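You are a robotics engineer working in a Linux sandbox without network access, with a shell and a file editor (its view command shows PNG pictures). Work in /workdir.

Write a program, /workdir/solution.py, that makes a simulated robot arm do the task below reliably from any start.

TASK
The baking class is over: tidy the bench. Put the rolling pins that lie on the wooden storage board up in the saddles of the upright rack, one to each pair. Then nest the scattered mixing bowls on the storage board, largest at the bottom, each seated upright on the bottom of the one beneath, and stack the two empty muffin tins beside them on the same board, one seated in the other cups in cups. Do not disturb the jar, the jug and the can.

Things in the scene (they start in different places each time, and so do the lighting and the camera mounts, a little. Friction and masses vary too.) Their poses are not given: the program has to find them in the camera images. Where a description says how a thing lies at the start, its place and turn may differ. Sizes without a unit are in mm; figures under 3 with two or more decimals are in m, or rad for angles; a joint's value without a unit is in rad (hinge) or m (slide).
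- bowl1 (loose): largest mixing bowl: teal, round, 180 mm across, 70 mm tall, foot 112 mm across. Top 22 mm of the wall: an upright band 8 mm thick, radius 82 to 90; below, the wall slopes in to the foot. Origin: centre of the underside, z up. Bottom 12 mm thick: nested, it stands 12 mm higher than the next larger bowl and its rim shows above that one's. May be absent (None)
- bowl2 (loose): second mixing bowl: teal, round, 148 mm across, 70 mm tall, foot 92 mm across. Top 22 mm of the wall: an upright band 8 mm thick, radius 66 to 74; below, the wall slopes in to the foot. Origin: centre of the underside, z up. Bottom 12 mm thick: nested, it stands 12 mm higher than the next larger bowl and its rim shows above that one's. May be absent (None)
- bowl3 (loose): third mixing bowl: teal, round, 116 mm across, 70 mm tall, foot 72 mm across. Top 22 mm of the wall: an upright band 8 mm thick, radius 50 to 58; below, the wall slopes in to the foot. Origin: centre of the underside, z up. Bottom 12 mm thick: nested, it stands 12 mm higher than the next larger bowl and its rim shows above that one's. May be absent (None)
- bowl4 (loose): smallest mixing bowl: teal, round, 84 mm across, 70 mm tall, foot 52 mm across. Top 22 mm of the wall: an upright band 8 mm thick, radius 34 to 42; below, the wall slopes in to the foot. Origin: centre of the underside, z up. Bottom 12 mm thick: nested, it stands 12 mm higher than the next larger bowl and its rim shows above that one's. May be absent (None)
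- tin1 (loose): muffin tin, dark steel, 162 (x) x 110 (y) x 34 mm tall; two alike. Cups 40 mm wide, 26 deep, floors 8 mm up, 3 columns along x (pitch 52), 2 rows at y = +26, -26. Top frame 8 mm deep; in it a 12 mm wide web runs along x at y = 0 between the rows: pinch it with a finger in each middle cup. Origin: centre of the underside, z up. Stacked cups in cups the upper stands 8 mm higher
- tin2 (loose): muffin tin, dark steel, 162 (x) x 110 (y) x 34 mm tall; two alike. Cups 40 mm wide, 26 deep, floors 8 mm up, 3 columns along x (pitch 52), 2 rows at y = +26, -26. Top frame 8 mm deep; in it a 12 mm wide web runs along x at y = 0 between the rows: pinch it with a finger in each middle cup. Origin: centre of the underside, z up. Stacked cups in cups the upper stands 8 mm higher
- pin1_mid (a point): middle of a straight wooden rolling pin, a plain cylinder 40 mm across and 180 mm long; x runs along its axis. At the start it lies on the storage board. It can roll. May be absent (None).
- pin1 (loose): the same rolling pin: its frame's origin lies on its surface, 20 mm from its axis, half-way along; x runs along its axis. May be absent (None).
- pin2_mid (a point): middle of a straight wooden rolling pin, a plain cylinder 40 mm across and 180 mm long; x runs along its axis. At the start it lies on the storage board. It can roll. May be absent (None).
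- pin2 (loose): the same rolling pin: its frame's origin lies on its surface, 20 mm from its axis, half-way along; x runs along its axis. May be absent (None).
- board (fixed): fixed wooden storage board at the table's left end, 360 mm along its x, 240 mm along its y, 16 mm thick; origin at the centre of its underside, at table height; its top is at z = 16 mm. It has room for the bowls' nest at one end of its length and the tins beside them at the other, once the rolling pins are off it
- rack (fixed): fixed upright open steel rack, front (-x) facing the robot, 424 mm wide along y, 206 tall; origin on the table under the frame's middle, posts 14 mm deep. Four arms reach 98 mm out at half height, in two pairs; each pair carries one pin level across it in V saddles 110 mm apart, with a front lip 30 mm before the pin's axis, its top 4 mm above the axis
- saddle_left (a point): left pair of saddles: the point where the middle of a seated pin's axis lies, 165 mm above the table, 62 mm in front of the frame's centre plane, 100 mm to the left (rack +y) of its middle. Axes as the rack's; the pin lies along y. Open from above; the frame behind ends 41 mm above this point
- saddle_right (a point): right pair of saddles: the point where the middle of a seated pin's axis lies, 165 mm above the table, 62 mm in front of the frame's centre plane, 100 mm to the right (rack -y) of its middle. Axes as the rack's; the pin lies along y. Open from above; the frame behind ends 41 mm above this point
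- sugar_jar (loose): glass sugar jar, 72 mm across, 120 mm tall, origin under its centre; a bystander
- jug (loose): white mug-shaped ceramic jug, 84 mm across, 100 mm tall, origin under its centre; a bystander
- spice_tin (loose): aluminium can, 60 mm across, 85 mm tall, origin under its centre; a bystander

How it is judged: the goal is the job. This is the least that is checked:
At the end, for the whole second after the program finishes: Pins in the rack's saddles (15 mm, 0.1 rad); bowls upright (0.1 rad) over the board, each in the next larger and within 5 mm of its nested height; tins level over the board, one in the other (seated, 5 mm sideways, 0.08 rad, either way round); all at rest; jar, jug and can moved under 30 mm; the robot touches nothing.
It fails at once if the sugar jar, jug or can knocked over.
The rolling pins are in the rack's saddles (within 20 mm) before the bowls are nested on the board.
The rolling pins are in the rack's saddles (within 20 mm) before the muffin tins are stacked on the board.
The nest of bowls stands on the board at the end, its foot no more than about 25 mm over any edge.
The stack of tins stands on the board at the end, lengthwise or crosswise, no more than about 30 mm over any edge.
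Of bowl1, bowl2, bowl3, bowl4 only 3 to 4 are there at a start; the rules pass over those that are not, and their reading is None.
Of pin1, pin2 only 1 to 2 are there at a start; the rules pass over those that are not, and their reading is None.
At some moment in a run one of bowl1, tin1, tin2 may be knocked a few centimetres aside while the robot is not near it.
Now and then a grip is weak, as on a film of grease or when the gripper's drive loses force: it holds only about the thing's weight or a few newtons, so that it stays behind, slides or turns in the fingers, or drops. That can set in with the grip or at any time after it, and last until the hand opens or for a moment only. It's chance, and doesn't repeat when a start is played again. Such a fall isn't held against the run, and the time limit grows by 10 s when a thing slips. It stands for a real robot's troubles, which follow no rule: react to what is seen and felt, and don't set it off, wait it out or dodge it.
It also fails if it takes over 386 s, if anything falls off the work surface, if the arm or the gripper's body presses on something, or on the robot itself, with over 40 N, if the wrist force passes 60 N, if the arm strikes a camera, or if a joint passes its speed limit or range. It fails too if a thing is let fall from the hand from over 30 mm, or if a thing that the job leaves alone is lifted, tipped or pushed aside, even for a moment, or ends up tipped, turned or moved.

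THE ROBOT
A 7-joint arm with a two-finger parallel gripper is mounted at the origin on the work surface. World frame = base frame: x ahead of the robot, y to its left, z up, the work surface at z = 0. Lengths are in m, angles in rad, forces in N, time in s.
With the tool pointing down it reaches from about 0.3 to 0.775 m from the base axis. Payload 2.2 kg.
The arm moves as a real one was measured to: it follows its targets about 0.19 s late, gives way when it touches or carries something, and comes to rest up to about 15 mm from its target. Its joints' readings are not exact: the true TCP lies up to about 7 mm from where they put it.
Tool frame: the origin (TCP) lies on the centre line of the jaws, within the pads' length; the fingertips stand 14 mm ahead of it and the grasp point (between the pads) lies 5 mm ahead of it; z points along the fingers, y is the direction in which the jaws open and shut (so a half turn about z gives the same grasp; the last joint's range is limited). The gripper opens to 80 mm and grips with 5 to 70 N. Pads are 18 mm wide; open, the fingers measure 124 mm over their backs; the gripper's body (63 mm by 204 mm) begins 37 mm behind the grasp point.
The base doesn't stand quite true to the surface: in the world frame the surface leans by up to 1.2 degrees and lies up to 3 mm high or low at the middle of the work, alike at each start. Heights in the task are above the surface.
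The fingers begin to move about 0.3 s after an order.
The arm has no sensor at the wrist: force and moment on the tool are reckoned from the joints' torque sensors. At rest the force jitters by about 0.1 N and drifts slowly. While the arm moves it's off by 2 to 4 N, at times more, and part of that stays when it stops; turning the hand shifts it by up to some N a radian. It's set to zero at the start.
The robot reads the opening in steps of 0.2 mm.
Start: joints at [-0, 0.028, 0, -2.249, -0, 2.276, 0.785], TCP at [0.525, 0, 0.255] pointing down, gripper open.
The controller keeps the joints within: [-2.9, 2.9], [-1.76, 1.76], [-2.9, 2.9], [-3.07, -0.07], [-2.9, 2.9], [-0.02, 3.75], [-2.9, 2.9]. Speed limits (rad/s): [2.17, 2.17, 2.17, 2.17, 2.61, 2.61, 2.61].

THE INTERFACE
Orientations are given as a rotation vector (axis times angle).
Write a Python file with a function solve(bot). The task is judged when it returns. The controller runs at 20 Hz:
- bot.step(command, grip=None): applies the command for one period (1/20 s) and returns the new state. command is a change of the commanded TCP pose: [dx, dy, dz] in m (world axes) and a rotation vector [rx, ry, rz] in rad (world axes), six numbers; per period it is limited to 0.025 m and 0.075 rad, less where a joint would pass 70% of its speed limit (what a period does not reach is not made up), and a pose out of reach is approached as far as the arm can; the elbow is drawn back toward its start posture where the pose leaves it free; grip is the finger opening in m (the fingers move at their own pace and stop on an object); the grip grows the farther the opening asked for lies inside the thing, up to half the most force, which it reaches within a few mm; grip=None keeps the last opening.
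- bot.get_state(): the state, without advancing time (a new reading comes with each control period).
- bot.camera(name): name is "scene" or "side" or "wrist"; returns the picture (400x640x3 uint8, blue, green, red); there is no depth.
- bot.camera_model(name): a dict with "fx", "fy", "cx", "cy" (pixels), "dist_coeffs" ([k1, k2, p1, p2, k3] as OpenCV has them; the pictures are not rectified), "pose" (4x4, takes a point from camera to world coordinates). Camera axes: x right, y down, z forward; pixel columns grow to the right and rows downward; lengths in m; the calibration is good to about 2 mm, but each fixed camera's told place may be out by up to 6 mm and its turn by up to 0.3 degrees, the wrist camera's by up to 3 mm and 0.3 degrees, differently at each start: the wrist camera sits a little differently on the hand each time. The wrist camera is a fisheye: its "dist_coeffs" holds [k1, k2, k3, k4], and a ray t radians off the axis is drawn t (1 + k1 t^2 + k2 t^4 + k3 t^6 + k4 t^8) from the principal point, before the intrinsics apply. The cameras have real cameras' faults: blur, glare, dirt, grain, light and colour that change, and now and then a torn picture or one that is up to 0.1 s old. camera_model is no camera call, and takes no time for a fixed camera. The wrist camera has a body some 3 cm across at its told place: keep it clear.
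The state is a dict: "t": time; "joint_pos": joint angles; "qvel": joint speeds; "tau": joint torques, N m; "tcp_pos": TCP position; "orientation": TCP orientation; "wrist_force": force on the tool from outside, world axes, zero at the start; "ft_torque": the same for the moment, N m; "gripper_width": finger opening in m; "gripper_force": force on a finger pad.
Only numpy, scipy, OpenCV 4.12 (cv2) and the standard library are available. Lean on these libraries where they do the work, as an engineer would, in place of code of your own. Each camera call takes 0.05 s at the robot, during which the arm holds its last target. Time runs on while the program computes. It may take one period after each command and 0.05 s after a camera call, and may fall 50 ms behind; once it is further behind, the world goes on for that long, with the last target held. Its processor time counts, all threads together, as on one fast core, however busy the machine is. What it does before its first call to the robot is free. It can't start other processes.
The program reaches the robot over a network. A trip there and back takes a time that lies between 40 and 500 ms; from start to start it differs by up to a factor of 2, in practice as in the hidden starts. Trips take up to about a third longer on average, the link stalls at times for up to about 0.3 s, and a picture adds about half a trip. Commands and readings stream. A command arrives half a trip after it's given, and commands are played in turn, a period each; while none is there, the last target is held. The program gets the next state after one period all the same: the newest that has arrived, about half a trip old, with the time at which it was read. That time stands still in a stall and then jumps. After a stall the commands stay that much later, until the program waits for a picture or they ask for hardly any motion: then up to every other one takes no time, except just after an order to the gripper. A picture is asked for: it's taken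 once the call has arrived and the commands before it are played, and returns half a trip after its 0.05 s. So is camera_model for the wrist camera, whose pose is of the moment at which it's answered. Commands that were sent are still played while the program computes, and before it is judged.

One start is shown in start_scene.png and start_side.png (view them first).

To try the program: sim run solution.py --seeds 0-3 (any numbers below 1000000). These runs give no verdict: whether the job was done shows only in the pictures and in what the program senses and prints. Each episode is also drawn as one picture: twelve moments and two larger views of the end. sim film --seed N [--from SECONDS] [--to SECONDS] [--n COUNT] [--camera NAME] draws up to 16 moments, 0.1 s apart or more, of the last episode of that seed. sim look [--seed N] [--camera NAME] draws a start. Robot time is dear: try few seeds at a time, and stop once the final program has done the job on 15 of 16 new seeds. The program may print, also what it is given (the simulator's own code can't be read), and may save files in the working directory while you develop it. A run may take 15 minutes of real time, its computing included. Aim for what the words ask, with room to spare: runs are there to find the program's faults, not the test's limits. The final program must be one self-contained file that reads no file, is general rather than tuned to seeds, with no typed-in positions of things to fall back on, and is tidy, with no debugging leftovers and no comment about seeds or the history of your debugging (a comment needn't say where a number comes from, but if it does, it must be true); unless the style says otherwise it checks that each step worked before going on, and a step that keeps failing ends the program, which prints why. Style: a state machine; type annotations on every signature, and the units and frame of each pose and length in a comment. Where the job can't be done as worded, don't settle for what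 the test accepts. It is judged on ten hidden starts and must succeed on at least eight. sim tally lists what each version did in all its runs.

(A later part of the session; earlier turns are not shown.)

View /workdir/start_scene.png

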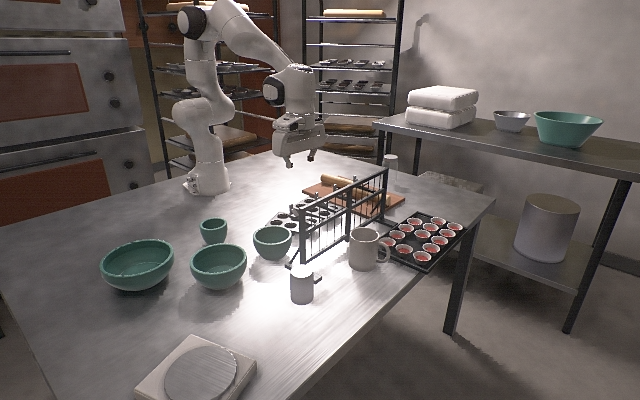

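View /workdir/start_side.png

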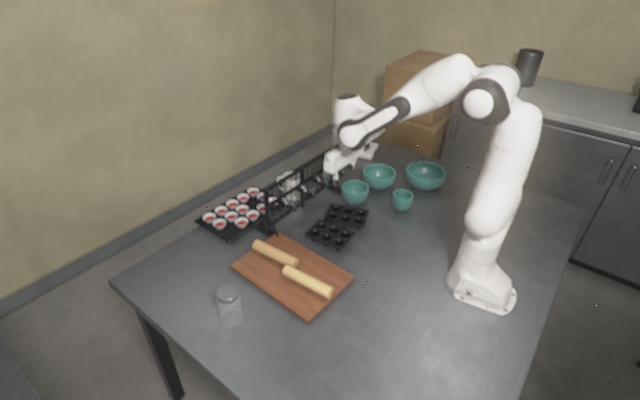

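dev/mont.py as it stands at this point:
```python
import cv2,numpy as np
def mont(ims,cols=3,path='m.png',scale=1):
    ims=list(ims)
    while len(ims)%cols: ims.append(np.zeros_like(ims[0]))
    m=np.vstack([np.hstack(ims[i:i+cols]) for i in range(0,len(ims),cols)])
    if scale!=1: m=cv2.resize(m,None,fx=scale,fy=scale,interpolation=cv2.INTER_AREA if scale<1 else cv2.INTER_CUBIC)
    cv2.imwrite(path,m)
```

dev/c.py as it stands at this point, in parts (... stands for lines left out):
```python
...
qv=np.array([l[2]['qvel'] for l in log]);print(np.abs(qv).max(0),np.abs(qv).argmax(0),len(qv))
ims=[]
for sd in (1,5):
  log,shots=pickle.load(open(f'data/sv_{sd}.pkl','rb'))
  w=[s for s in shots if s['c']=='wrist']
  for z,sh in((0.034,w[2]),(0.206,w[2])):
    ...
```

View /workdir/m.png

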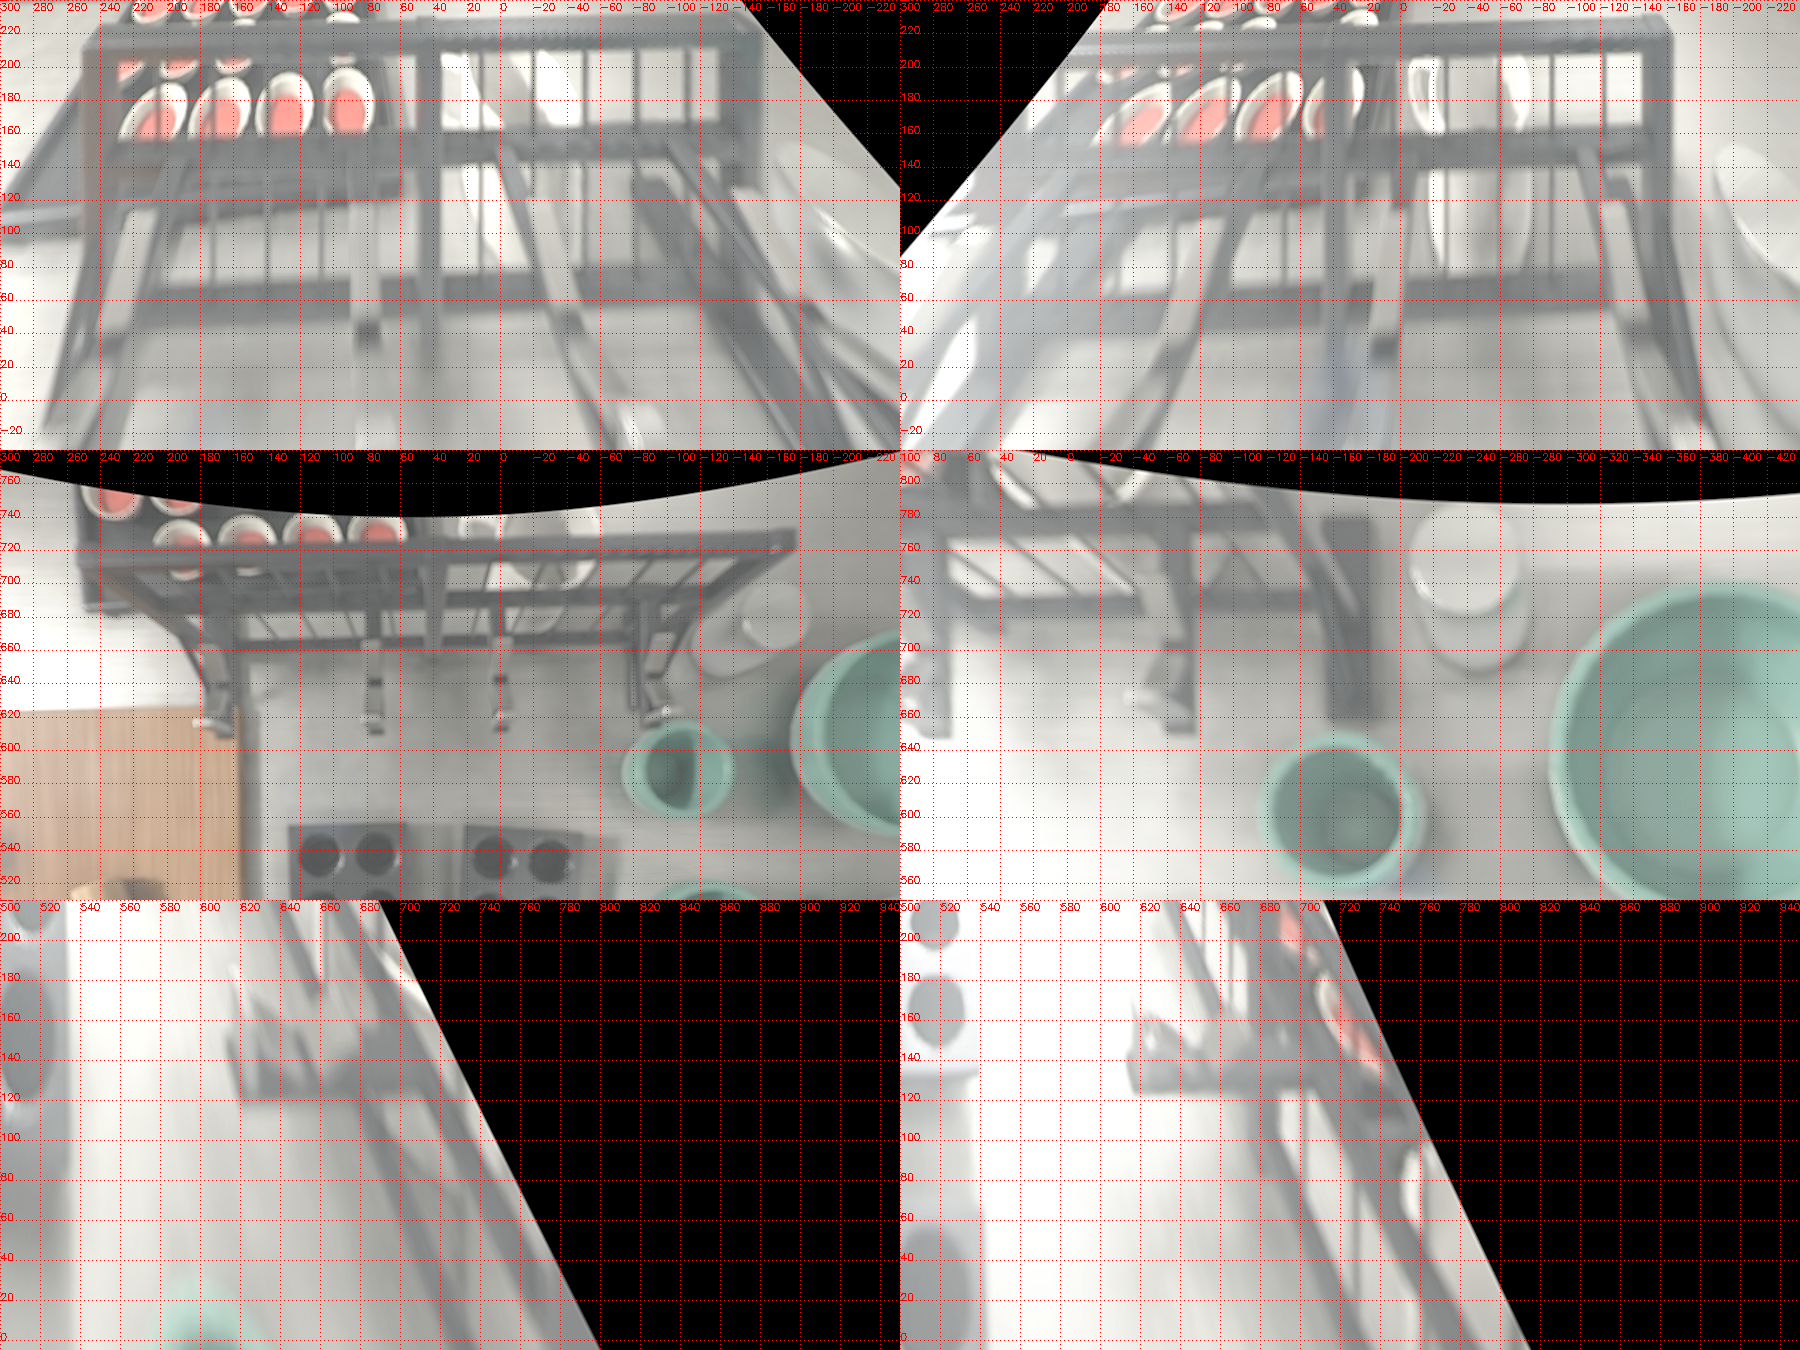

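```bash
cd /workdir; mkdir -p src; cat > src/p1_head.py <<'E'
"""Tidy the baking bench: pins into the rack, then bowls nested and tins stacked on the board.

Units: m, rad, N, s, unless a comment says pixels.
Frames: "world" is the robot's base frame as its joint readings give it; "tool" has its origin at
the TCP, z along the fingers and y along the jaws; a thing's "own" frame is the one the task
describes (for a pin, the middle of its axis). A Pose is a 4x4 matrix that takes points from a
thing's own frame, or the tool frame, to the world frame, unless a comment says otherwise.
"""
from __future__ import annotations

import itertools
from collections import Counter, deque
from dataclasses import dataclass, field
from enum import Enum, auto
from typing import Any, Callable, Iterable, Sequence

import cv2
import numpy as np
from scipy import ndimage
from scipy.spatial.transform import Rotation, Slerp

Array = np.ndarray
Pose = np.ndarray

cv2.setNumThreads(1)

# Sizes of the things (m, own frames).
BOWL_RADII = (0.090, 0.074, 0.058, 0.042)
BOWL_HEIGHT, BOWL_WALL, BOWL_BAND, BOWL_FLOOR = 0.070, 0.008, 0.022, 0.012
TIN_HALF, TIN_HEIGHT, TIN_STEP = (0.081, 0.055), 0.034, 0.008
CUP_RADIUS, CUP_PITCH = 0.020, 0.052
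CUPS = [(i * CUP_PITCH, j * CUP_PITCH / 2) for i in (-1, 0, 1) for j in (-1, 1)]
PIN_RADIUS, PIN_HALF = 0.020, 0.090
BOARD_HALF, BOARD_HEIGHT = (0.180, 0.120), 0.016
BYSTANDERS = {"jar": (0.036, 0.120), "jug": (0.042, 0.100), "can": (0.030, 0.085)}  # radius, height
SADDLES = [(-0.062, 0.100, 0.165), (-0.062, -0.100, 0.165)]  # rack frame
ARM_YS = (-0.155, -0.045, 0.045, 0.155)  # rack frame
# The rack's bars as boxes (least corner, greatest corner), rack frame. Sizes that the task does
# not give were measured in wrist pictures.
RACK_BARS = np.array(
    [[(-0.007, y - 0.007, 0.008), (0.007, y + 0.007, 0.206)] for y in (-0.205, 0.0, 0.205)]
    + [[(-0.006, -0.205, z - 0.006), (0.006, 0.205, z + 0.006)] for z in (0.030, 0.126, 0.200)]
    + [[(-0.098, y - 0.006, 0.120), (0.0, y + 0.006, 0.132)] for y in ARM_YS]
    + [[(-0.095, y - 0.006, 0.132), (-0.089, y + 0.006, 0.169)] for y in ARM_YS]
    + [[(-0.060, y - 0.012, 0.0), (0.060, y + 0.012, 0.008)] for y in (-0.205, 0.205)])

# The gripper (m, tool frame).
FINGERTIP, GRASP_POINT, FULL_OPEN = 0.014, 0.005, 0.080

# The part of the work surface that is searched and mapped (m, world x and y).
BENCH_MIN, BENCH_MAX, CELL = np.array([0.10, -0.70]), np.array([0.90, 0.74]), 0.002
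BENCH_SHAPE = tuple(np.round((BENCH_MAX - BENCH_MIN) / CELL).astype(int))


# ---------------------------------------------------------------- geometry

def make_pose(position: Sequence[float], rotvec: Sequence[float] = (0.0, 0.0, 0.0)) -> Pose:
    """Pose from a position (m) and a rotation vector (rad), both in the parent frame."""
    pose = np.eye(4)
    pose[:3, :3] = cv2.Rodrigues(np.array(rotvec, float))[0]
    pose[:3, 3] = position
    return pose


def flat_pose(position: Sequence[float], yaw: float = 0.0) -> Pose:
    """Level pose at a position (m), turned by yaw (rad) about the parent's z."""
    return make_pose(position, (0.0, 0.0, yaw))


def hand_pose(position: Sequence[float], yaw: float, pitch: float = 0.0) -> Pose:
    """Tool pointing down at a position (m), its x at yaw; pitch swings the fingers toward x."""
    return (flat_pose(position, yaw) @ make_pose((0, 0, 0), (0, -pitch, 0))
            @ make_pose((0, 0, 0), (np.pi, 0, 0)))


def shifted(pose: Pose, offset: Sequence[float]) -> Pose:
    """The pose moved by an offset (m, world)."""
    return make_pose(offset) @ pose


def turned(pose: Pose, rotvec: Sequence[float]) -> Pose:
    """The pose turned about its own origin by a rotation vector (rad, world)."""
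    return make_pose(pose[:3, 3], rotvec) @ shifted(pose, -pose[:3, 3])


def transform(pose: Pose, points: Array) -> Array:
    """Points (m) taken from the pose's own frame to its parent frame."""
    return np.asarray(points) @ pose[:3, :3].T + pose[:3, 3]


def difference(goal: Pose, start: Pose) -> Array:
    """Shift (m) and rotation vector (rad), world axes, that take start to goal."""
    turn = Rotation.from_matrix(goal[:3, :3] @ start[:3, :3].T).as_rotvec()
    return np.r_[goal[:3, 3] - start[:3, 3], turn]


def displaced(pose: Pose, change: Array) -> Pose:
    """The pose after a change as difference() gives it."""
    return shifted(turned(pose, change[3:]), change[:3])


def yaw_of(pose: Pose) -> float:
    """Heading (rad) of the pose's x axis."""
    return float(np.arctan2(pose[1, 0], pose[0, 0]))


def tilt_of(pose: Pose) -> float:
    """Angle (rad) between the pose's z axis and its parent's."""
    return float(np.arccos(np.clip(pose[2, 2], -1, 1)))


def spacing(a: Pose, b: Pose) -> float:
    """Horizontal distance (m) between two poses."""
    return float(np.linalg.norm(a[:2, 3] - b[:2, 3]))


def wrap(angle: float, period: float = 2 * np.pi) -> float:
    """The equivalent angle (rad) nearest to zero."""
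    return (angle + period / 2) % period - period / 2


def unit(vectors: Array) -> Array:
    """Vectors scaled to length one."""
    return vectors / (np.linalg.norm(vectors, axis=-1, keepdims=True) + 1e-12)


def box_points(low: Sequence[float], high: Sequence[float], step: float = 1.0) -> Array:
    """Grid of points (m), at most step apart, that fills a box; by default its corners."""
    axes = [np.linspace(a, b, int(np.ceil(abs(b - a) / step)) + 1) for a, b in zip(low, high)]
    return np.array(list(itertools.product(*axes)))


def surface_z(x: float, y: float) -> float:
    """Height (m, world) of the work surface."""
    return 0.0


E
cat > src/p2_vision.py <<'E'
# ---------------------------------------------------------------- outlines
# An outline is an N x 6 array: points on a thing's edges (m) and the edges' directions there, in
# the thing's own frame. A Shape gives the outline that is seen from an eye (m, own frame).

Shape = Callable[[Array], Array]


def line(start: Sequence[float], end: Sequence[float], step: float = 0.005) -> Array:
    """Outline of a straight edge between two points (m)."""
    span = np.subtract(end, start)
    count = max(1, int(np.linalg.norm(span) / step))
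    points = start + np.outer((np.arange(count) + 0.5) / count, span)
    return np.c_[points, np.tile(unit(span), (count, 1))]


def ring(radius: float, z: float, centre: Sequence[float] = (0.0, 0.0), count: int = 72) -> Array:
    """Outline of a level circle (m)."""
    angle = np.linspace(0, 2 * np.pi, count, endpoint=False)
    c, s, one = np.cos(angle), np.sin(angle), np.ones(count)
    return np.c_[centre[0] + radius * c, centre[1] + radius * s, z * one, -s, c, 0 * one]


def rectangle(half: Sequence[float], z: float) -> Array:
    """Outline of a level rectangle with the given half sizes (m)."""
    corners = [(i * half[0], j * half[1], z) for i, j in ((1, 1), (-1, 1), (-1, -1), (1, -1))]
    return np.vstack([line(corners[k - 1], corners[k]) for k in range(4)])


def box_silhouette(low: Array, high: Array, eye: Array) -> Array:
    """Outline of a box (corners in m): the edges between a seen face and a hidden one."""
    corner, seen = (low, high), (eye < low, eye > high)
    edges = [np.empty((0, 6))]
    for along, i, j in itertools.product(range(3), (0, 1), (0, 1)):
        a, b = (along + 1) % 3, (along + 2) % 3
        if seen[i][a] != seen[j][b]:
            ends = np.array(corner)
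            ends[:, a], ends[:, b] = corner[i][a], corner[j][b]
            edges.append(line(ends[0], ends[1], 0.008))
    return np.vstack(edges)


def rack_shape(eye: Array) -> Array:
    """Silhouettes of the rack's bars, less what other bars hide."""
    outline = np.vstack([box_silhouette(low, high, eye) for low, high in RACK_BARS])
    points = outline[:, None, None, :3]
    crossings = (RACK_BARS + [[0.0005], [-0.0005]] - points) / (eye - points + 1e-9)
    enter, leave = crossings.min(axis=2).max(axis=2), crossings.max(axis=2).min(axis=2)
    return outline[~((leave > enter) & (leave > 0)).any(axis=1)]


def board_shape(eye: Array) -> Array:
    """Edges of the board's top."""
    return rectangle(BOARD_HALF, BOARD_HEIGHT)


def tin_shape(eye: Array) -> Array:
    """Rims of a tin's cups and those edges of its top that stand out against the background."""
    frame = rectangle(TIN_HALF, TIN_HEIGHT)
    outward = np.cross(frame[:, 3:], (0, 0, 1))
    frame[np.sum((eye - frame[:, :3]) * outward, axis=1) > 0, 2] -= TIN_STEP
    return np.vstack([frame] + [ring(CUP_RADIUS, TIN_HEIGHT, cup, 32) for cup in CUPS])


def bowl_shape(radius: float) -> Shape:
    """Both edges of the rim of a bowl with the given outer radius (m)."""
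    def shape(eye: Array) -> Array:
        outer, inner = ring(radius, BOWL_HEIGHT, count=96), ring(radius - BOWL_WALL, BOWL_HEIGHT, count=96)
        return np.vstack([outer, inner])
    return shape


def pin_shape(eye: Array) -> Array:
    """Silhouette of a pin: two long sides and an arc at each end."""
    facing = np.arctan2(eye[2], eye[1])
    reach = np.arccos(min(1.0, PIN_RADIUS / np.hypot(eye[1], eye[2])))
    parts = []
    for sign in (-1, 1):
        y, z = PIN_RADIUS * np.cos(facing + sign * reach), PIN_RADIUS * np.sin(facing + sign * reach)
        parts.append(line((-PIN_HALF, y, z), (PIN_HALF, y, z)))
        end_seen = sign * eye[0] > PIN_HALF
        angle = facing + np.pi * end_seen + np.linspace(-1.0, 1.0, 12)
        c, s, one = np.cos(angle), np.sin(angle), np.ones(len(angle))
        parts.append(np.c_[sign * PIN_HALF * one, PIN_RADIUS * c, PIN_RADIUS * s, 0 * one, -s, c])
    return np.vstack(parts)


def cylinder_shape(radius: float, height: float) -> Shape:
    """Top, sides and near foot of an upright cylinder (m)."""
    def shape(eye: Array) -> Array:
        foot = ring(radius, 0.0, count=40)
        x, y = radius * unit(np.array([-eye[1], eye[0]]))
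        return np.vstack([ring(radius, height, count=40), foot[foot[:, :2] @ eye[:2] > 0],
                          line((x, y, 0), (x, y, height)), line((-x, -y, 0), (-x, -y, height))])
    return shape


# ---------------------------------------------------------------- pictures

class Lens:
    """Turns one camera's pictures into those of an ideal pinhole camera."""

    def __init__(self, model: dict[str, Any]) -> None:
        told = np.array([[model["fx"], 0, model["cx"]], [0, model["fy"], model["cy"]], [0, 0, 1]])
        distortion = np.array(model["dist_coeffs"], float)
        fisheye = len(distortion) == 4
        size = (900, 560) if fisheye else (640, 400)  # pixels
        self.matrix = told.copy()
        self.matrix[:2, 2] = np.array(size) / 2
        build = cv2.fisheye.initUndistortRectifyMap if fisheye else cv2.initUndistortRectifyMap
        self.maps = build(told, distortion, np.eye(3), self.matrix, size, cv2.CV_32FC1)
        across, down = self.maps
        self.covered = ((across > 4) & (across < 635) & (down > 4) & (down < 395)).astype(np.uint8)


class View:
    """A rectified picture and the pose (camera to world) it was taken from."""

    def __init__(self, picture: Array, lens: Lens, pose: Pose) -> None:
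        image = cv2.remap(picture, *lens.maps, cv2.INTER_LINEAR, borderMode=cv2.BORDER_REPLICATE)
        self.image = cv2.GaussianBlur(image.astype(np.float32), (0, 0), 0.9)
        self.matrix, self.pose = lens.matrix, pose
        self.usable = lens.covered.copy()

    def project(self, points: Array) -> Array:
        """Pixels at which points (m, world) are drawn."""
        local = (points - self.pose[:3, 3]) @ self.pose[:3, :3] @ self.matrix.T
        return local[..., :2] / np.maximum(local[..., 2:], 1e-3)

    def shows(self, pixels: Array) -> Array:
        """Which of the pixels lie in the usable part of the picture."""
        return sample(self.usable, pixels[None], cv2.INTER_NEAREST)[0] > 0

    def hide(self, points: Array) -> None:
        """Marks the hull of points (m, world) as unusable: something stands in the way there."""
        hull = cv2.convexHull(np.clip(self.project(points), -5000, 5000).astype(np.int32))
        cv2.fillConvexPoly(self.usable, hull, 0)

    def from_above(self, height: float) -> tuple[Array, Array]:
        """The bench's cells as they look at a height (m) above the surface, and which are seen."""
        x, y = BENCH_MIN
        corners = np.array([(a, b, surface_z(a, b) + height)
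                            for a, b in ((x, y + CELL), (x + CELL, y), (x, y))])
        basis = np.array([corners[0] - corners[2], corners[1] - corners[2], corners[2] - self.pose[:3, 3]])
        homography = self.matrix @ self.pose[:3, :3].T @ basis.T
        image, seen = (cv2.warpPerspective(source, homography, BENCH_SHAPE[::-1],
                                           flags=cv2.INTER_LINEAR | cv2.WARP_INVERSE_MAP)
                       for source in (self.image, self.usable))
        return image, cv2.erode(seen, np.ones((5, 5), np.uint8))


def sample(image: Array, pixels: Array, mode: int = cv2.INTER_LINEAR) -> Array:
    """The image's values at a 2D array of pixels."""
    return cv2.remap(image, np.clip(pixels, -9, 9999).astype(np.float32), None, mode)


# Blue, green, red to brightness and two colour differences, weighted as they count toward an edge.
CHANNELS = np.array([[0.33, 0.34, 0.33], [0.0, -1.2, 1.2], [-0.8, 0.8, 0.0]], np.float32)
DARK_LEVEL = 12.0  # grey levels added to the brightness, so that grain in the dark makes no edges
FAINT_EDGE = 0.012  # relative change per pixel below which an edge hardly counts


def edge_directions(image: Array) -> Array:
    """Per pixel, cosine and sine of twice the angle of an edge's normal; zero where it is plain."""
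    channels = cv2.transform(image, CHANNELS)
    dx, dy = (cv2.Sobel(channels, cv2.CV_32F, *order, scale=1 / 8) for order in ((1, 0), (0, 1)))
    total = np.ones((1, 3), np.float32)
    xx, xy, yy = (cv2.transform(a * b, total) for a, b in ((dx, dx), (dx, dy), (dy, dy)))
    scale = xx + yy + (2 * FAINT_EDGE * (channels[..., 0] + DARK_LEVEL)) ** 2
    return cv2.merge([(xx - yy) / scale, 2 * xy / scale])


def search(views: Sequence[View], outline: Array, lift: float, yaws: Iterable[float], count: int,
           apart: float, where: Array | None = None) -> list[Pose]:
    """Likely poses of a level outline whose origin is lift (m) above the surface.

    Gives the best count places at least apart (m) from each other, in the cells marked by where.
    """
    height = lift + outline[0, 2]
    directions, cover = np.zeros((*BENCH_SHAPE, 2), np.float32), np.zeros(BENCH_SHAPE, np.float32)
    for view in views:
        image, seen = view.from_above(height)
        directions += edge_directions(image) * seen[..., None]
        cover += seen
    allowed = cover > 0 if where is None else (cover > 0) & where
    if not allowed.any():
        return []
    half = int(np.linalg.norm(outline[:, :2], axis=1).max() / CELL) + 2
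    left, top, width, depth = cv2.boundingRect(allowed.astype(np.uint8))
    directions = cv2.GaussianBlur(directions / np.maximum(cover, 1)[..., None], (0, 0), 1.0)
    directions = cv2.copyMakeBorder(directions, half, half, half, half, cv2.BORDER_CONSTANT)
    directions = directions[top:top + depth + 2 * half, left:left + width + 2 * half]
    yaws, scores = list(yaws), []
    for yaw in yaws:
        rows, columns = (np.round(transform(flat_pose((0, 0, 0), yaw), outline[:, :3])[:, :2] / CELL)
                         .astype(int) + half).T
        normal = 2 * (np.arctan2(outline[:, 4], outline[:, 3]) + yaw)
        template = np.zeros((2 * half + 1, 2 * half + 1, 2), np.float32)
        template[rows, columns] = np.c_[np.cos(normal), -np.sin(normal)]
        scores.append(cv2.matchTemplate(directions, template, cv2.TM_CCORR))
    best = np.max(scores, axis=0) * allowed[top:top + depth, left:left + width]
    poses = []
    while len(poses) < count and best.max() > 0:
        row, column = np.unravel_index(best.argmax(), best.shape)
        x, y = BENCH_MIN + CELL * np.array([top + row, left + column])
        yaw = yaws[int(np.argmax([score[row, column] for score in scores]))]
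        poses.append(flat_pose((x, y, surface_z(x, y) + lift), yaw))
        cv2.circle(best, (int(column), int(row)), int(apart / CELL), 0, -1)
    return poses


@dataclass
class Fit:
    """A measured pose, the share of the outline in view that has an edge on it, and the share in view."""
    pose: Pose
    quality: float
    seen: float


def measure_edges(view: View, outline: Array, pose: Pose, reach: float) -> tuple[Array, Array, Array]:
    """Looks for an edge within reach (pixels) across each outline point in view.

    Gives each edge's offset (pixels), its strength (0 to 1), and the rate at which a change of the
    pose (see difference) moves the point toward it.
    """
    points = transform(pose, outline[:, :3])
    pixels = view.project(points)
    keep = view.shows(pixels)
    if not keep.any():
        return np.empty(0), np.empty(0), np.empty((0, 6))
    points, pixels = points[keep], pixels[keep]
    rates = (view.project(points[:, None] + 1e-5 * np.eye(3)) - pixels[:, None]) / 1e-5
    along = unit(np.einsum("nij,ni->nj", rates, outline[keep, 3:] @ pose[:3, :3].T))
    across = np.c_[along[:, 1], -along[:, 0]]
    steps = np.arange(-np.ceil(reach) - 2, np.ceil(reach) + 3)
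    track = pixels[:, None] + steps[:, None] * across[:, None]
    profile = sum(sample(view.image, track + k * along[:, None]) for k in (-2, 0, 2)) / 3 @ CHANNELS.T
    slope = np.linalg.norm(profile[:, 2:] - profile[:, :-2], axis=2) / 2
    middle, steps = slope[:, 1:-1], steps[2:-2]
    strength = middle / (profile[:, 2:-2, 0] + DARK_LEVEL)
    strength = strength ** 2 / (strength ** 2 + FAINT_EDGE ** 2)
    peak = (middle >= slope[:, :-2]) & (middle > slope[:, 2:])
    best = np.argmax(peak * np.sqrt(middle) * np.exp(-(steps / reach) ** 2), axis=1)
    rows = np.arange(len(best))
    before, at, after = (slope[rows, best + k] for k in range(3))
    offset = steps[best] + np.clip((after - before) / (4 * at - 2 * before - 2 * after + 1e-9), -0.5, 0.5)
    push = np.einsum("nij,nj->ni", rates, across)
    return offset, (strength * peak)[rows, best], np.c_[push, np.cross(points - pose[:3, 3], push)]


def refine(views: Sequence[View], shape: Shape, start: Pose, doubt: Sequence[float],
           reach: float = 8.0) -> Fit:
    """Fits a shape to the edges in the views, from a start within reach (pixels) of the truth.

    doubt is how far off the start may be: sideways (m), in height (m), in tilt and in yaw (rad).
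    """
    prior = 1 / np.array(doubt)[[0, 0, 1, 2, 2, 3]] ** 2
    pose = start
    for span in np.r_[np.geomspace(reach, 3.0, 5), 3.0]:
        outlines = [shape(transform(np.linalg.inv(pose), view.pose[:3, 3])) for view in views]
        found = [measure_edges(view, outline, pose, span) for view, outline in zip(views, outlines)]
        offset, strength, rates = (np.concatenate(part) for part in zip(*found))
        if len(offset) < 12:
            return Fit(start, 0.0, 0.0)
        change, scale = np.zeros(6), span / 3  # pixels
        for _ in range(4):
            weight = 0.1 * strength / (1 + ((offset - rates @ change) / scale) ** 2) / scale ** 2
            change = np.linalg.solve(rates.T * weight @ rates + np.diag(prior),
                                     rates.T * weight @ offset - prior * difference(pose, start))
        pose = displaced(pose, change)
    quality = np.mean(strength * np.exp(-((offset - rates @ change) / 2.0) ** 2))
    return Fit(pose, float(quality), len(offset) / np.mean([len(outline) for outline in outlines]))


E
cat > dev/lib.py <<'E'
import pickle,glob,sys,time,types
src=''.join(open(f).read() for f in sorted(glob.glob('/workdir/src/p*.py')))
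exec(compile(src,'sol','exec'),globals())
from mont import mont
np.set_printoptions(precision=4,suppress=True,linewidth=220)
LENS={}
def mkview(s,mount=None):
    if s['c'] not in LENS: LENS[s['c']]=Lens(s['m'])
    pose=np.array(s['m']['pose'])
    T=make_pose(s['s']['tcp_pos'],s['s']['orientation'])
    if mount is not None and s['c']=='wrist': pose=shifted(pose,T[:3,:3]@mount)
    v=View(s['im'],LENS[s['c']],pose); v.tool=T
    if s['c']=='wrist':
        w=s['s']['gripper_width']/2
        for g in(-1,1): v.hide(transform(T,np.vstack([box_points((-.012,g*(w-.003),-.04),(.012,g*(w+.012),.016)),box_points((-.012,g*w,-.04),(.012,g*(w+.028),-.01))])))
    return v
def draw(v,items):
    im=(255*(v.image/np.percentile(v.image,98)).clip(0,1)**0.6).astype(np.uint8)
    im[v.usable==0]//=2
    for shape,pose in items:
        o=shape(transform(np.linalg.inv(pose),v.pose[:3,3]))
        for p in v.project(transform(pose,o[:,:3])):
            if abs(p).max()<2000: cv2.circle(im,(int(p[0]*16),int(p[1]*16)),12,(0,0,255),-1,cv2.LINE_AA,4)
    return im
def ps(f):
    p=f.pose; return f'({p[0,3]*1e3:.1f},{p[1,3]*1e3:.1f},{p[2,3]*1e3:.1f}) yaw {yaw_of(p):.3f} n({p[0,2]:.3f},{p[1,2]:.3f}) q {f.quality:.2f} s {f.seen:.2f}'
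E
cat > dev/f.py <<'E'
from lib import *
ims=[]
for sd in range(6):
    log,shots=pickle.load(open(f'data/sv_{sd}.pkl','rb'))
    w=[mkview(s) for s in shots if s['c']=='wrist']
    print('seed',sd); items=[]
    def run(name,views,ol,lift,yaws,n,apart,shape,doubt,keep,rv=None):
        t=time.process_time();c=search(views,ol,lift,yaws,n,apart);t1=time.process_time()
        fs=[refine(rv or views,shape,p,doubt) for p in c]
        fs.sort(key=lambda f:-f.quality)
        for f in fs[:keep+1]: print('  ',name,ps(f),f'{t1-t:.2f} {time.process_time()-t1:.2f}')
        items.extend((shape,f.pose) for f in fs[:keep])
    D=(.02,.01,.03,.1)
    run('board',[w[3]],board_shape(0),0,np.arange(-.4,.4,.03),2,.03,board_shape,D,1,[w[3],w[2]])
    run('rack',[w[2]],rectangle((.007,.212),.206),0,np.arange(-.2,.2,.02),4,.01,rack_shape,D,1,[w[2],w[4],w[5]])
    run('tin',[w[2]],np.vstack([rectangle(TIN_HALF,TIN_HEIGHT)]+[ring(CUP_RADIUS,TIN_HEIGHT,c,32) for c in CUPS]),0,np.arange(0,np.pi,.08),3,.09,tin_shape,D,2)
    for r in BOWL_RADII: run(f'bowl{r}',[w[1]],bowl_shape(r)(0),0,[0],2,.03,bowl_shape(r),D,1)
    run('pin',[w[3]],rectangle((PIN_HALF,PIN_RADIUS),0),.036,np.arange(0,np.pi,.06),3,.03,pin_shape,D,1)
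    if sd in(0,2,5): ims+=[draw(w[k],items) for k in (3,2,1,4)]
mont(ims[:4]+ims[4:8:2]+ims[9:12:2],2)
E
python3 dev/f.py
```

View /workdir/m.png

```text
seed 0
   board (491.5,338.6,-2.2) yaw -0.096 n(-0.005,-0.002) q 0.60 s 1.66 2.41 0.06
   board (522.9,335.6,-2.0) yaw -0.097 n(-0.006,0.000) q 0.43 s 1.73 2.41 0.06
   rack (720.8,40.7,1.4) yaw 0.032 n(-0.010,0.012) q 0.43 s 2.95 1.31 0.93
   rack (722.2,27.6,-0.9) yaw 0.037 n(-0.006,0.005) q 0.38 s 2.97 1.31 0.93
   tin (557.8,-39.9,4.3) yaw 0.349 n(-0.007,-0.002) q 0.87 s 1.00 3.78 0.03
   tin (502.1,125.4,3.5) yaw 0.128 n(-0.002,0.011) q 0.75 s 1.00 3.78 0.03
   tin (604.7,139.6,-2.3) yaw 0.087 n(-0.002,0.001) q 0.35 s 1.00 3.78 0.03
   bowl0.09 (386.5,-386.3,-4.0) yaw -0.000 n(0.004,-0.002) q 0.79 s 0.79 0.07 0.01
   bowl0.09 (496.3,-513.8,-5.3) yaw -0.000 n(0.005,-0.007) q 0.29 s 1.00 0.07 0.01
   bowl0.074 (513.2,-511.0,-2.2) yaw 0.000 n(-0.005,0.001) q 0.78 s 1.00 0.08 0.02
   bowl0.074 (376.6,-373.6,-0.9) yaw 0.000 n(0.002,0.002) q 0.41 s 0.78 0.08 0.02
   bowl0.058 (570.7,-296.4,-5.7) yaw -0.000 n(0.002,0.003) q 0.78 s 1.00 0.07 0.02
   bowl0.058 (521.6,-71.9,1.8) yaw 0.000 n(0.004,-0.002) q 0.32 s 1.00 0.07 0.02
   bowl0.042 (426.4,-210.3,-6.7) yaw 0.000 n(-0.004,0.004) q 0.80 s 1.00 0.07 0.02
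   bowl0.042 (553.7,-294.7,-3.8) yaw -0.000 n(0.002,-0.001) q 0.50 s 1.00 0.07 0.02
   pin (592.6,315.6,43.5) yaw 2.809 n(-0.000,0.000) q 0.96 s 1.00 2.17 0.02
   pin (622.0,305.2,39.5) yaw 2.810 n(0.001,-0.000) q 0.69 s 1.00 2.17 0.02
seed 1
   board (491.3,361.1,3.9) yaw 0.127 n(-0.001,-0.016) q 0.57 s 1.66 1.50 0.03
   board (462.0,357.5,3.4) yaw 0.126 n(-0.001,-0.018) q 0.47 s 1.58 1.50 0.03
   rack (707.0,34.9,4.1) yaw 0.028 n(-0.009,0.012) q 0.38 s 2.95 0.77 0.47
   rack (708.9,23.7,-2.4) yaw 0.048 n(0.007,-0.013) q 0.34 s 2.96 0.77 0.47
   tin (472.8,-70.3,4.3) yaw 1.961 n(-0.009,-0.001) q 0.72 s 0.92 3.62 0.04
   tin (600.8,-20.3,4.7) yaw 1.698 n(-0.001,0.003) q 0.71 s 1.00 3.62 0.04
   tin (844.1,293.2,3.0) yaw 1.591 n(-0.003,-0.010) q 0.59 s 0.53 3.62 0.04
   bowl0.09 (640.3,-302.5,-2.8) yaw -0.000 n(-0.003,0.003) q 0.86 s 1.00 0.09 0.03
   bowl0.09 (489.2,-447.2,-1.2) yaw 0.000 n(-0.004,-0.007) q 0.30 s 1.00 0.09 0.03
   bowl0.074 (506.2,-452.9,-2.8) yaw -0.000 n(-0.007,-0.003) q 0.78 s 1.00 0.12 0.03
   bowl0.074 (650.6,-312.5,3.1) yaw 0.000 n(-0.000,-0.003) q 0.39 s 1.00 0.12 0.03
   bowl0.058 (355.4,-249.1,-4.1) yaw -0.000 n(-0.005,-0.006) q 0.76 s 1.00 0.10 0.03
   bowl0.058 (515.1,-427.0,-0.3) yaw 0.000 n(0.000,-0.001) q 0.39 s 1.00 0.10 0.03
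   bowl0.042 (488.1,-245.6,-4.2) yaw 0.000 n(-0.000,0.001) q 0.83 s 1.00 0.11 0.03
   bowl0.042 (375.7,-259.1,-2.7) yaw -0.000 n(-0.006,0.000) q 0.42 s 1.00 0.11 0.03
   pin (518.2,372.8,45.6) yaw 0.496 n(-0.003,-0.001) q 0.93 s 1.00 2.81 0.04
   pin (482.3,353.2,39.6) yaw 0.497 n(-0.001,-0.000) q 0.66 s 1.00 2.81 0.04
seed 2
   board (486.6,344.0,-1.1) yaw 0.011 n(0.001,0.003) q 0.60 s 1.67 2.05 0.05
   board (489.2,286.7,1.4) yaw 0.034 n(-0.025,-0.010) q 0.32 s 1.64 2.05 0.05
   rack (720.5,37.8,3.7) yaw 0.021 n(-0.008,0.011) q 0.44 s 2.95 1.13 0.82
   rack (721.7,47.2,0.8) yaw 0.021 n(-0.004,0.005) q 0.36 s 2.94 1.13 0.82
   tin (468.7,-39.6,2.8) yaw 3.070 n(-0.005,-0.003) q 0.85 s 0.95 4.36 0.08
   tin (472.8,115.5,0.9) yaw 0.030 n(0.004,0.005) q 0.76 s 1.00 4.36 0.08
   tin (762.2,6.7,1.7) yaw 1.605 n(-0.000,-0.001) q 0.41 s 1.00 4.36 0.08
   bowl0.09 (624.1,-379.2,-3.5) yaw 0.000 n(-0.007,0.005) q 0.84 s 1.00 0.09 0.03
   bowl0.09 (469.2,-211.7,-6.3) yaw 0.000 n(-0.006,0.001) q 0.25 s 1.00 0.09 0.03
   bowl0.074 (410.2,-409.9,-3.5) yaw -0.000 n(0.001,-0.001) q 0.80 s 0.79 0.15 0.03
   bowl0.074 (635.8,-369.7,1.8) yaw -0.000 n(0.000,0.004) q 0.34 s 1.00 0.15 0.03
   bowl0.058 (438.8,-200.8,-5.3) yaw -0.000 n(0.001,0.001) q 0.90 s 1.00 0.12 0.03
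   bowl0.058 (446.3,77.2,4.4) yaw 0.000 n(0.008,-0.003) q 0.42 s 1.00 0.12 0.03
   bowl0.042 (592.7,-177.3,-6.1) yaw 0.000 n(-0.002,0.007) q 0.89 s 1.00 0.14 0.03
   bowl0.042 (454.7,-208.8,1.7) yaw -0.000 n(-0.001,-0.000) q 0.40 s 1.00 0.14 0.03
   pin (421.3,319.4,43.6) yaw 0.328 n(0.001,0.000) q 0.92 s 1.00 3.14 0.04
   pin (466.7,196.3,37.3) yaw 0.018 n(0.002,0.000) q 0.73 s 1.00 3.14 0.04
seed 3
   board (498.6,336.8,1.4) yaw 0.044 n(-0.001,0.004) q 0.62 s 1.74 2.37 0.05
   board (480.1,335.8,1.8) yaw 0.045 n(0.002,0.005) q 0.52 s 1.68 2.37 0.05
   rack (719.8,40.3,-1.2) yaw 0.036 n(-0.004,0.021) q 0.45 s 2.95 1.27 0.83
   rack (717.9,51.6,2.1) yaw 0.053 n(-0.001,-0.017) q 0.42 s 2.94 1.27 0.83
   tin (439.3,14.3,6.1) yaw 3.018 n(0.002,0.001) q 0.82 s 1.00 3.68 0.04
   tin (462.1,-140.2,0.1) yaw 1.694 n(0.001,-0.006) q 0.55 s 0.79 3.68 0.04
   tin (843.4,287.2,-0.4) yaw 1.623 n(0.005,-0.003) q 0.51 s 0.54 3.68 0.04
   bowl0.09 (338.4,-364.3,-1.4) yaw -0.000 n(-0.001,0.002) q 0.80 s 0.49 0.08 0.02
   bowl0.09 (501.8,-474.5,-2.2) yaw 0.000 n(-0.003,-0.006) q 0.28 s 1.00 0.08 0.02
   bowl0.074 (518.6,-476.0,-1.2) yaw -0.000 n(-0.003,-0.007) q 0.79 s 1.00 0.11 0.02
   bowl0.074 (428.7,-130.7,-1.1) yaw 0.000 n(-0.000,0.002) q 0.32 s 0.84 0.11 0.02
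   bowl0.058 (593.8,-239.0,-3.0) yaw -0.000 n(-0.003,0.002) q 0.89 s 1.00 0.11 0.03
   bowl0.058 (464.3,-17.1,-0.7) yaw -0.000 n(0.005,0.009) q 0.37 s 1.00 0.11 0.03
   bowl0.042 (577.1,-242.3,6.9) yaw 0.000 n(-0.003,0.001) q 0.45 s 1.00 0.11 0.02
   bowl0.042 (606.1,-232.6,5.9) yaw -0.000 n(-0.001,-0.002) q 0.35 s 1.00 0.11 0.02
   pin (474.7,328.5,45.5) yaw 2.740 n(-0.000,0.000) q 0.94 s 1.00 2.77 0.03
   pin (451.5,338.2,43.9) yaw 2.740 n(-0.001,0.000) q 0.65 s 1.00 2.77 0.03
seed 4
   board (504.8,348.5,0.8) yaw -0.082 n(0.005,0.058) q 0.55 s 1.71 2.05 0.05
   board (510.1,377.4,6.9) yaw -0.089 n(-0.010,-0.017) q 0.31 s 1.75 2.05 0.05
   rack (717.5,35.7,6.0) yaw -0.012 n(-0.009,-0.011) q 0.47 s 2.95 1.12 0.83
   rack (722.1,26.6,-3.8) yaw -0.023 n(-0.005,0.011) q 0.43 s 2.97 1.12 0.83
   tin (512.0,74.9,4.1) yaw 0.035 n(-0.006,-0.007) q 0.79 s 1.00 3.64 0.06
   tin (465.2,-123.9,-2.2) yaw 1.334 n(-0.003,-0.012) q 0.56 s 0.78 3.64 0.06
   tin (614.8,81.6,1.1) yaw 0.087 n(-0.002,-0.002) q 0.28 s 1.00 3.64 0.06
   bowl0.09 (630.6,-311.5,-6.5) yaw 0.000 n(-0.008,0.005) q 0.89 s 1.00 0.09 0.02
   bowl0.09 (413.3,-291.1,3.8) yaw -0.000 n(0.004,0.003) q 0.25 s 1.00 0.09 0.02
   bowl0.074 (639.8,-318.6,6.2) yaw 0.000 n(-0.005,-0.000) q 0.40 s 1.00 0.11 0.03
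   bowl0.074 (625.0,-295.1,-5.3) yaw -0.000 n(-0.001,-0.001) q 0.37 s 1.00 0.11 0.03
   bowl0.058 (444.8,-282.1,-7.9) yaw -0.000 n(0.005,0.003) q 0.84 s 1.00 0.09 0.03
   bowl0.058 (466.2,-115.4,2.9) yaw -0.000 n(0.005,0.001) q 0.38 s 1.00 0.09 0.03
   bowl0.042 (462.4,-281.8,9.1) yaw -0.000 n(0.003,0.000) q 0.47 s 1.00 0.12 0.02
   bowl0.042 (431.7,-275.1,-1.6) yaw 0.000 n(-0.003,0.001) q 0.44 s 1.00 0.12 0.02
   pin (566.7,231.1,43.2) yaw 3.107 n(0.003,-0.000) q 0.69 s 1.00 2.78 0.04
   pin (571.2,267.3,42.1) yaw 3.108 n(0.001,-0.000) q 0.68 s 1.00 2.78 0.04
seed 5
   board (503.3,354.8,1.2) yaw -0.039 n(0.000,-0.017) q 0.57 s 1.71 2.01 0.03
   board (534.2,353.6,1.6) yaw -0.039 n(0.002,-0.015) q 0.44 s 1.77 2.01 0.03
   rack (712.6,30.3,3.3) yaw -0.038 n(-0.009,0.006) q 0.46 s 2.95 0.92 0.84
   rack (712.8,22.5,2.4) yaw -0.030 n(-0.008,-0.008) q 0.44 s 2.96 0.92 0.84
   tin (445.4,-22.0,3.7) yaw 2.369 n(-0.010,-0.004) q 0.83 s 0.98 3.80 0.06
   tin (577.2,78.7,7.4) yaw 1.760 n(-0.004,-0.002) q 0.76 s 1.00 3.80 0.06
   tin (543.8,165.7,2.4) yaw 3.066 n(0.006,-0.006) q 0.27 s 1.00 3.80 0.06
   bowl0.09 (396.2,-363.1,-3.7) yaw -0.000 n(0.003,0.002) q 0.87 s 0.82 0.08 0.03
   bowl0.09 (545.5,36.6,1.6) yaw -0.000 n(0.007,-0.002) q 0.29 s 1.00 0.08 0.03
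   bowl0.074 (386.5,-350.5,-0.4) yaw 0.000 n(0.001,0.004) q 0.39 s 0.86 0.11 0.03
   bowl0.074 (630.9,-312.6,-8.9) yaw 0.000 n(0.004,-0.002) q 0.33 s 1.00 0.11 0.03
   bowl0.058 (637.8,-298.6,-3.2) yaw 0.000 n(-0.003,0.003) q 0.85 s 1.00 0.10 0.03
   bowl0.058 (561.4,69.9,4.2) yaw 0.000 n(0.002,-0.010) q 0.43 s 1.00 0.10 0.03
   bowl0.042 (510.4,-222.2,-5.6) yaw 0.000 n(-0.002,0.001) q 0.84 s 1.00 0.11 0.03
   bowl0.042 (617.8,-298.2,1.3) yaw -0.000 n(0.000,-0.002) q 0.46 s 1.00 0.11 0.03
   pin (550.6,365.7,43.2) yaw 0.577 n(-0.007,-0.004) q 0.76 s 1.00 2.81 0.02
   pin (521.5,345.5,30.1) yaw 0.584 n(0.000,0.000) q 0.67 s 1.00 2.81 0.02
```

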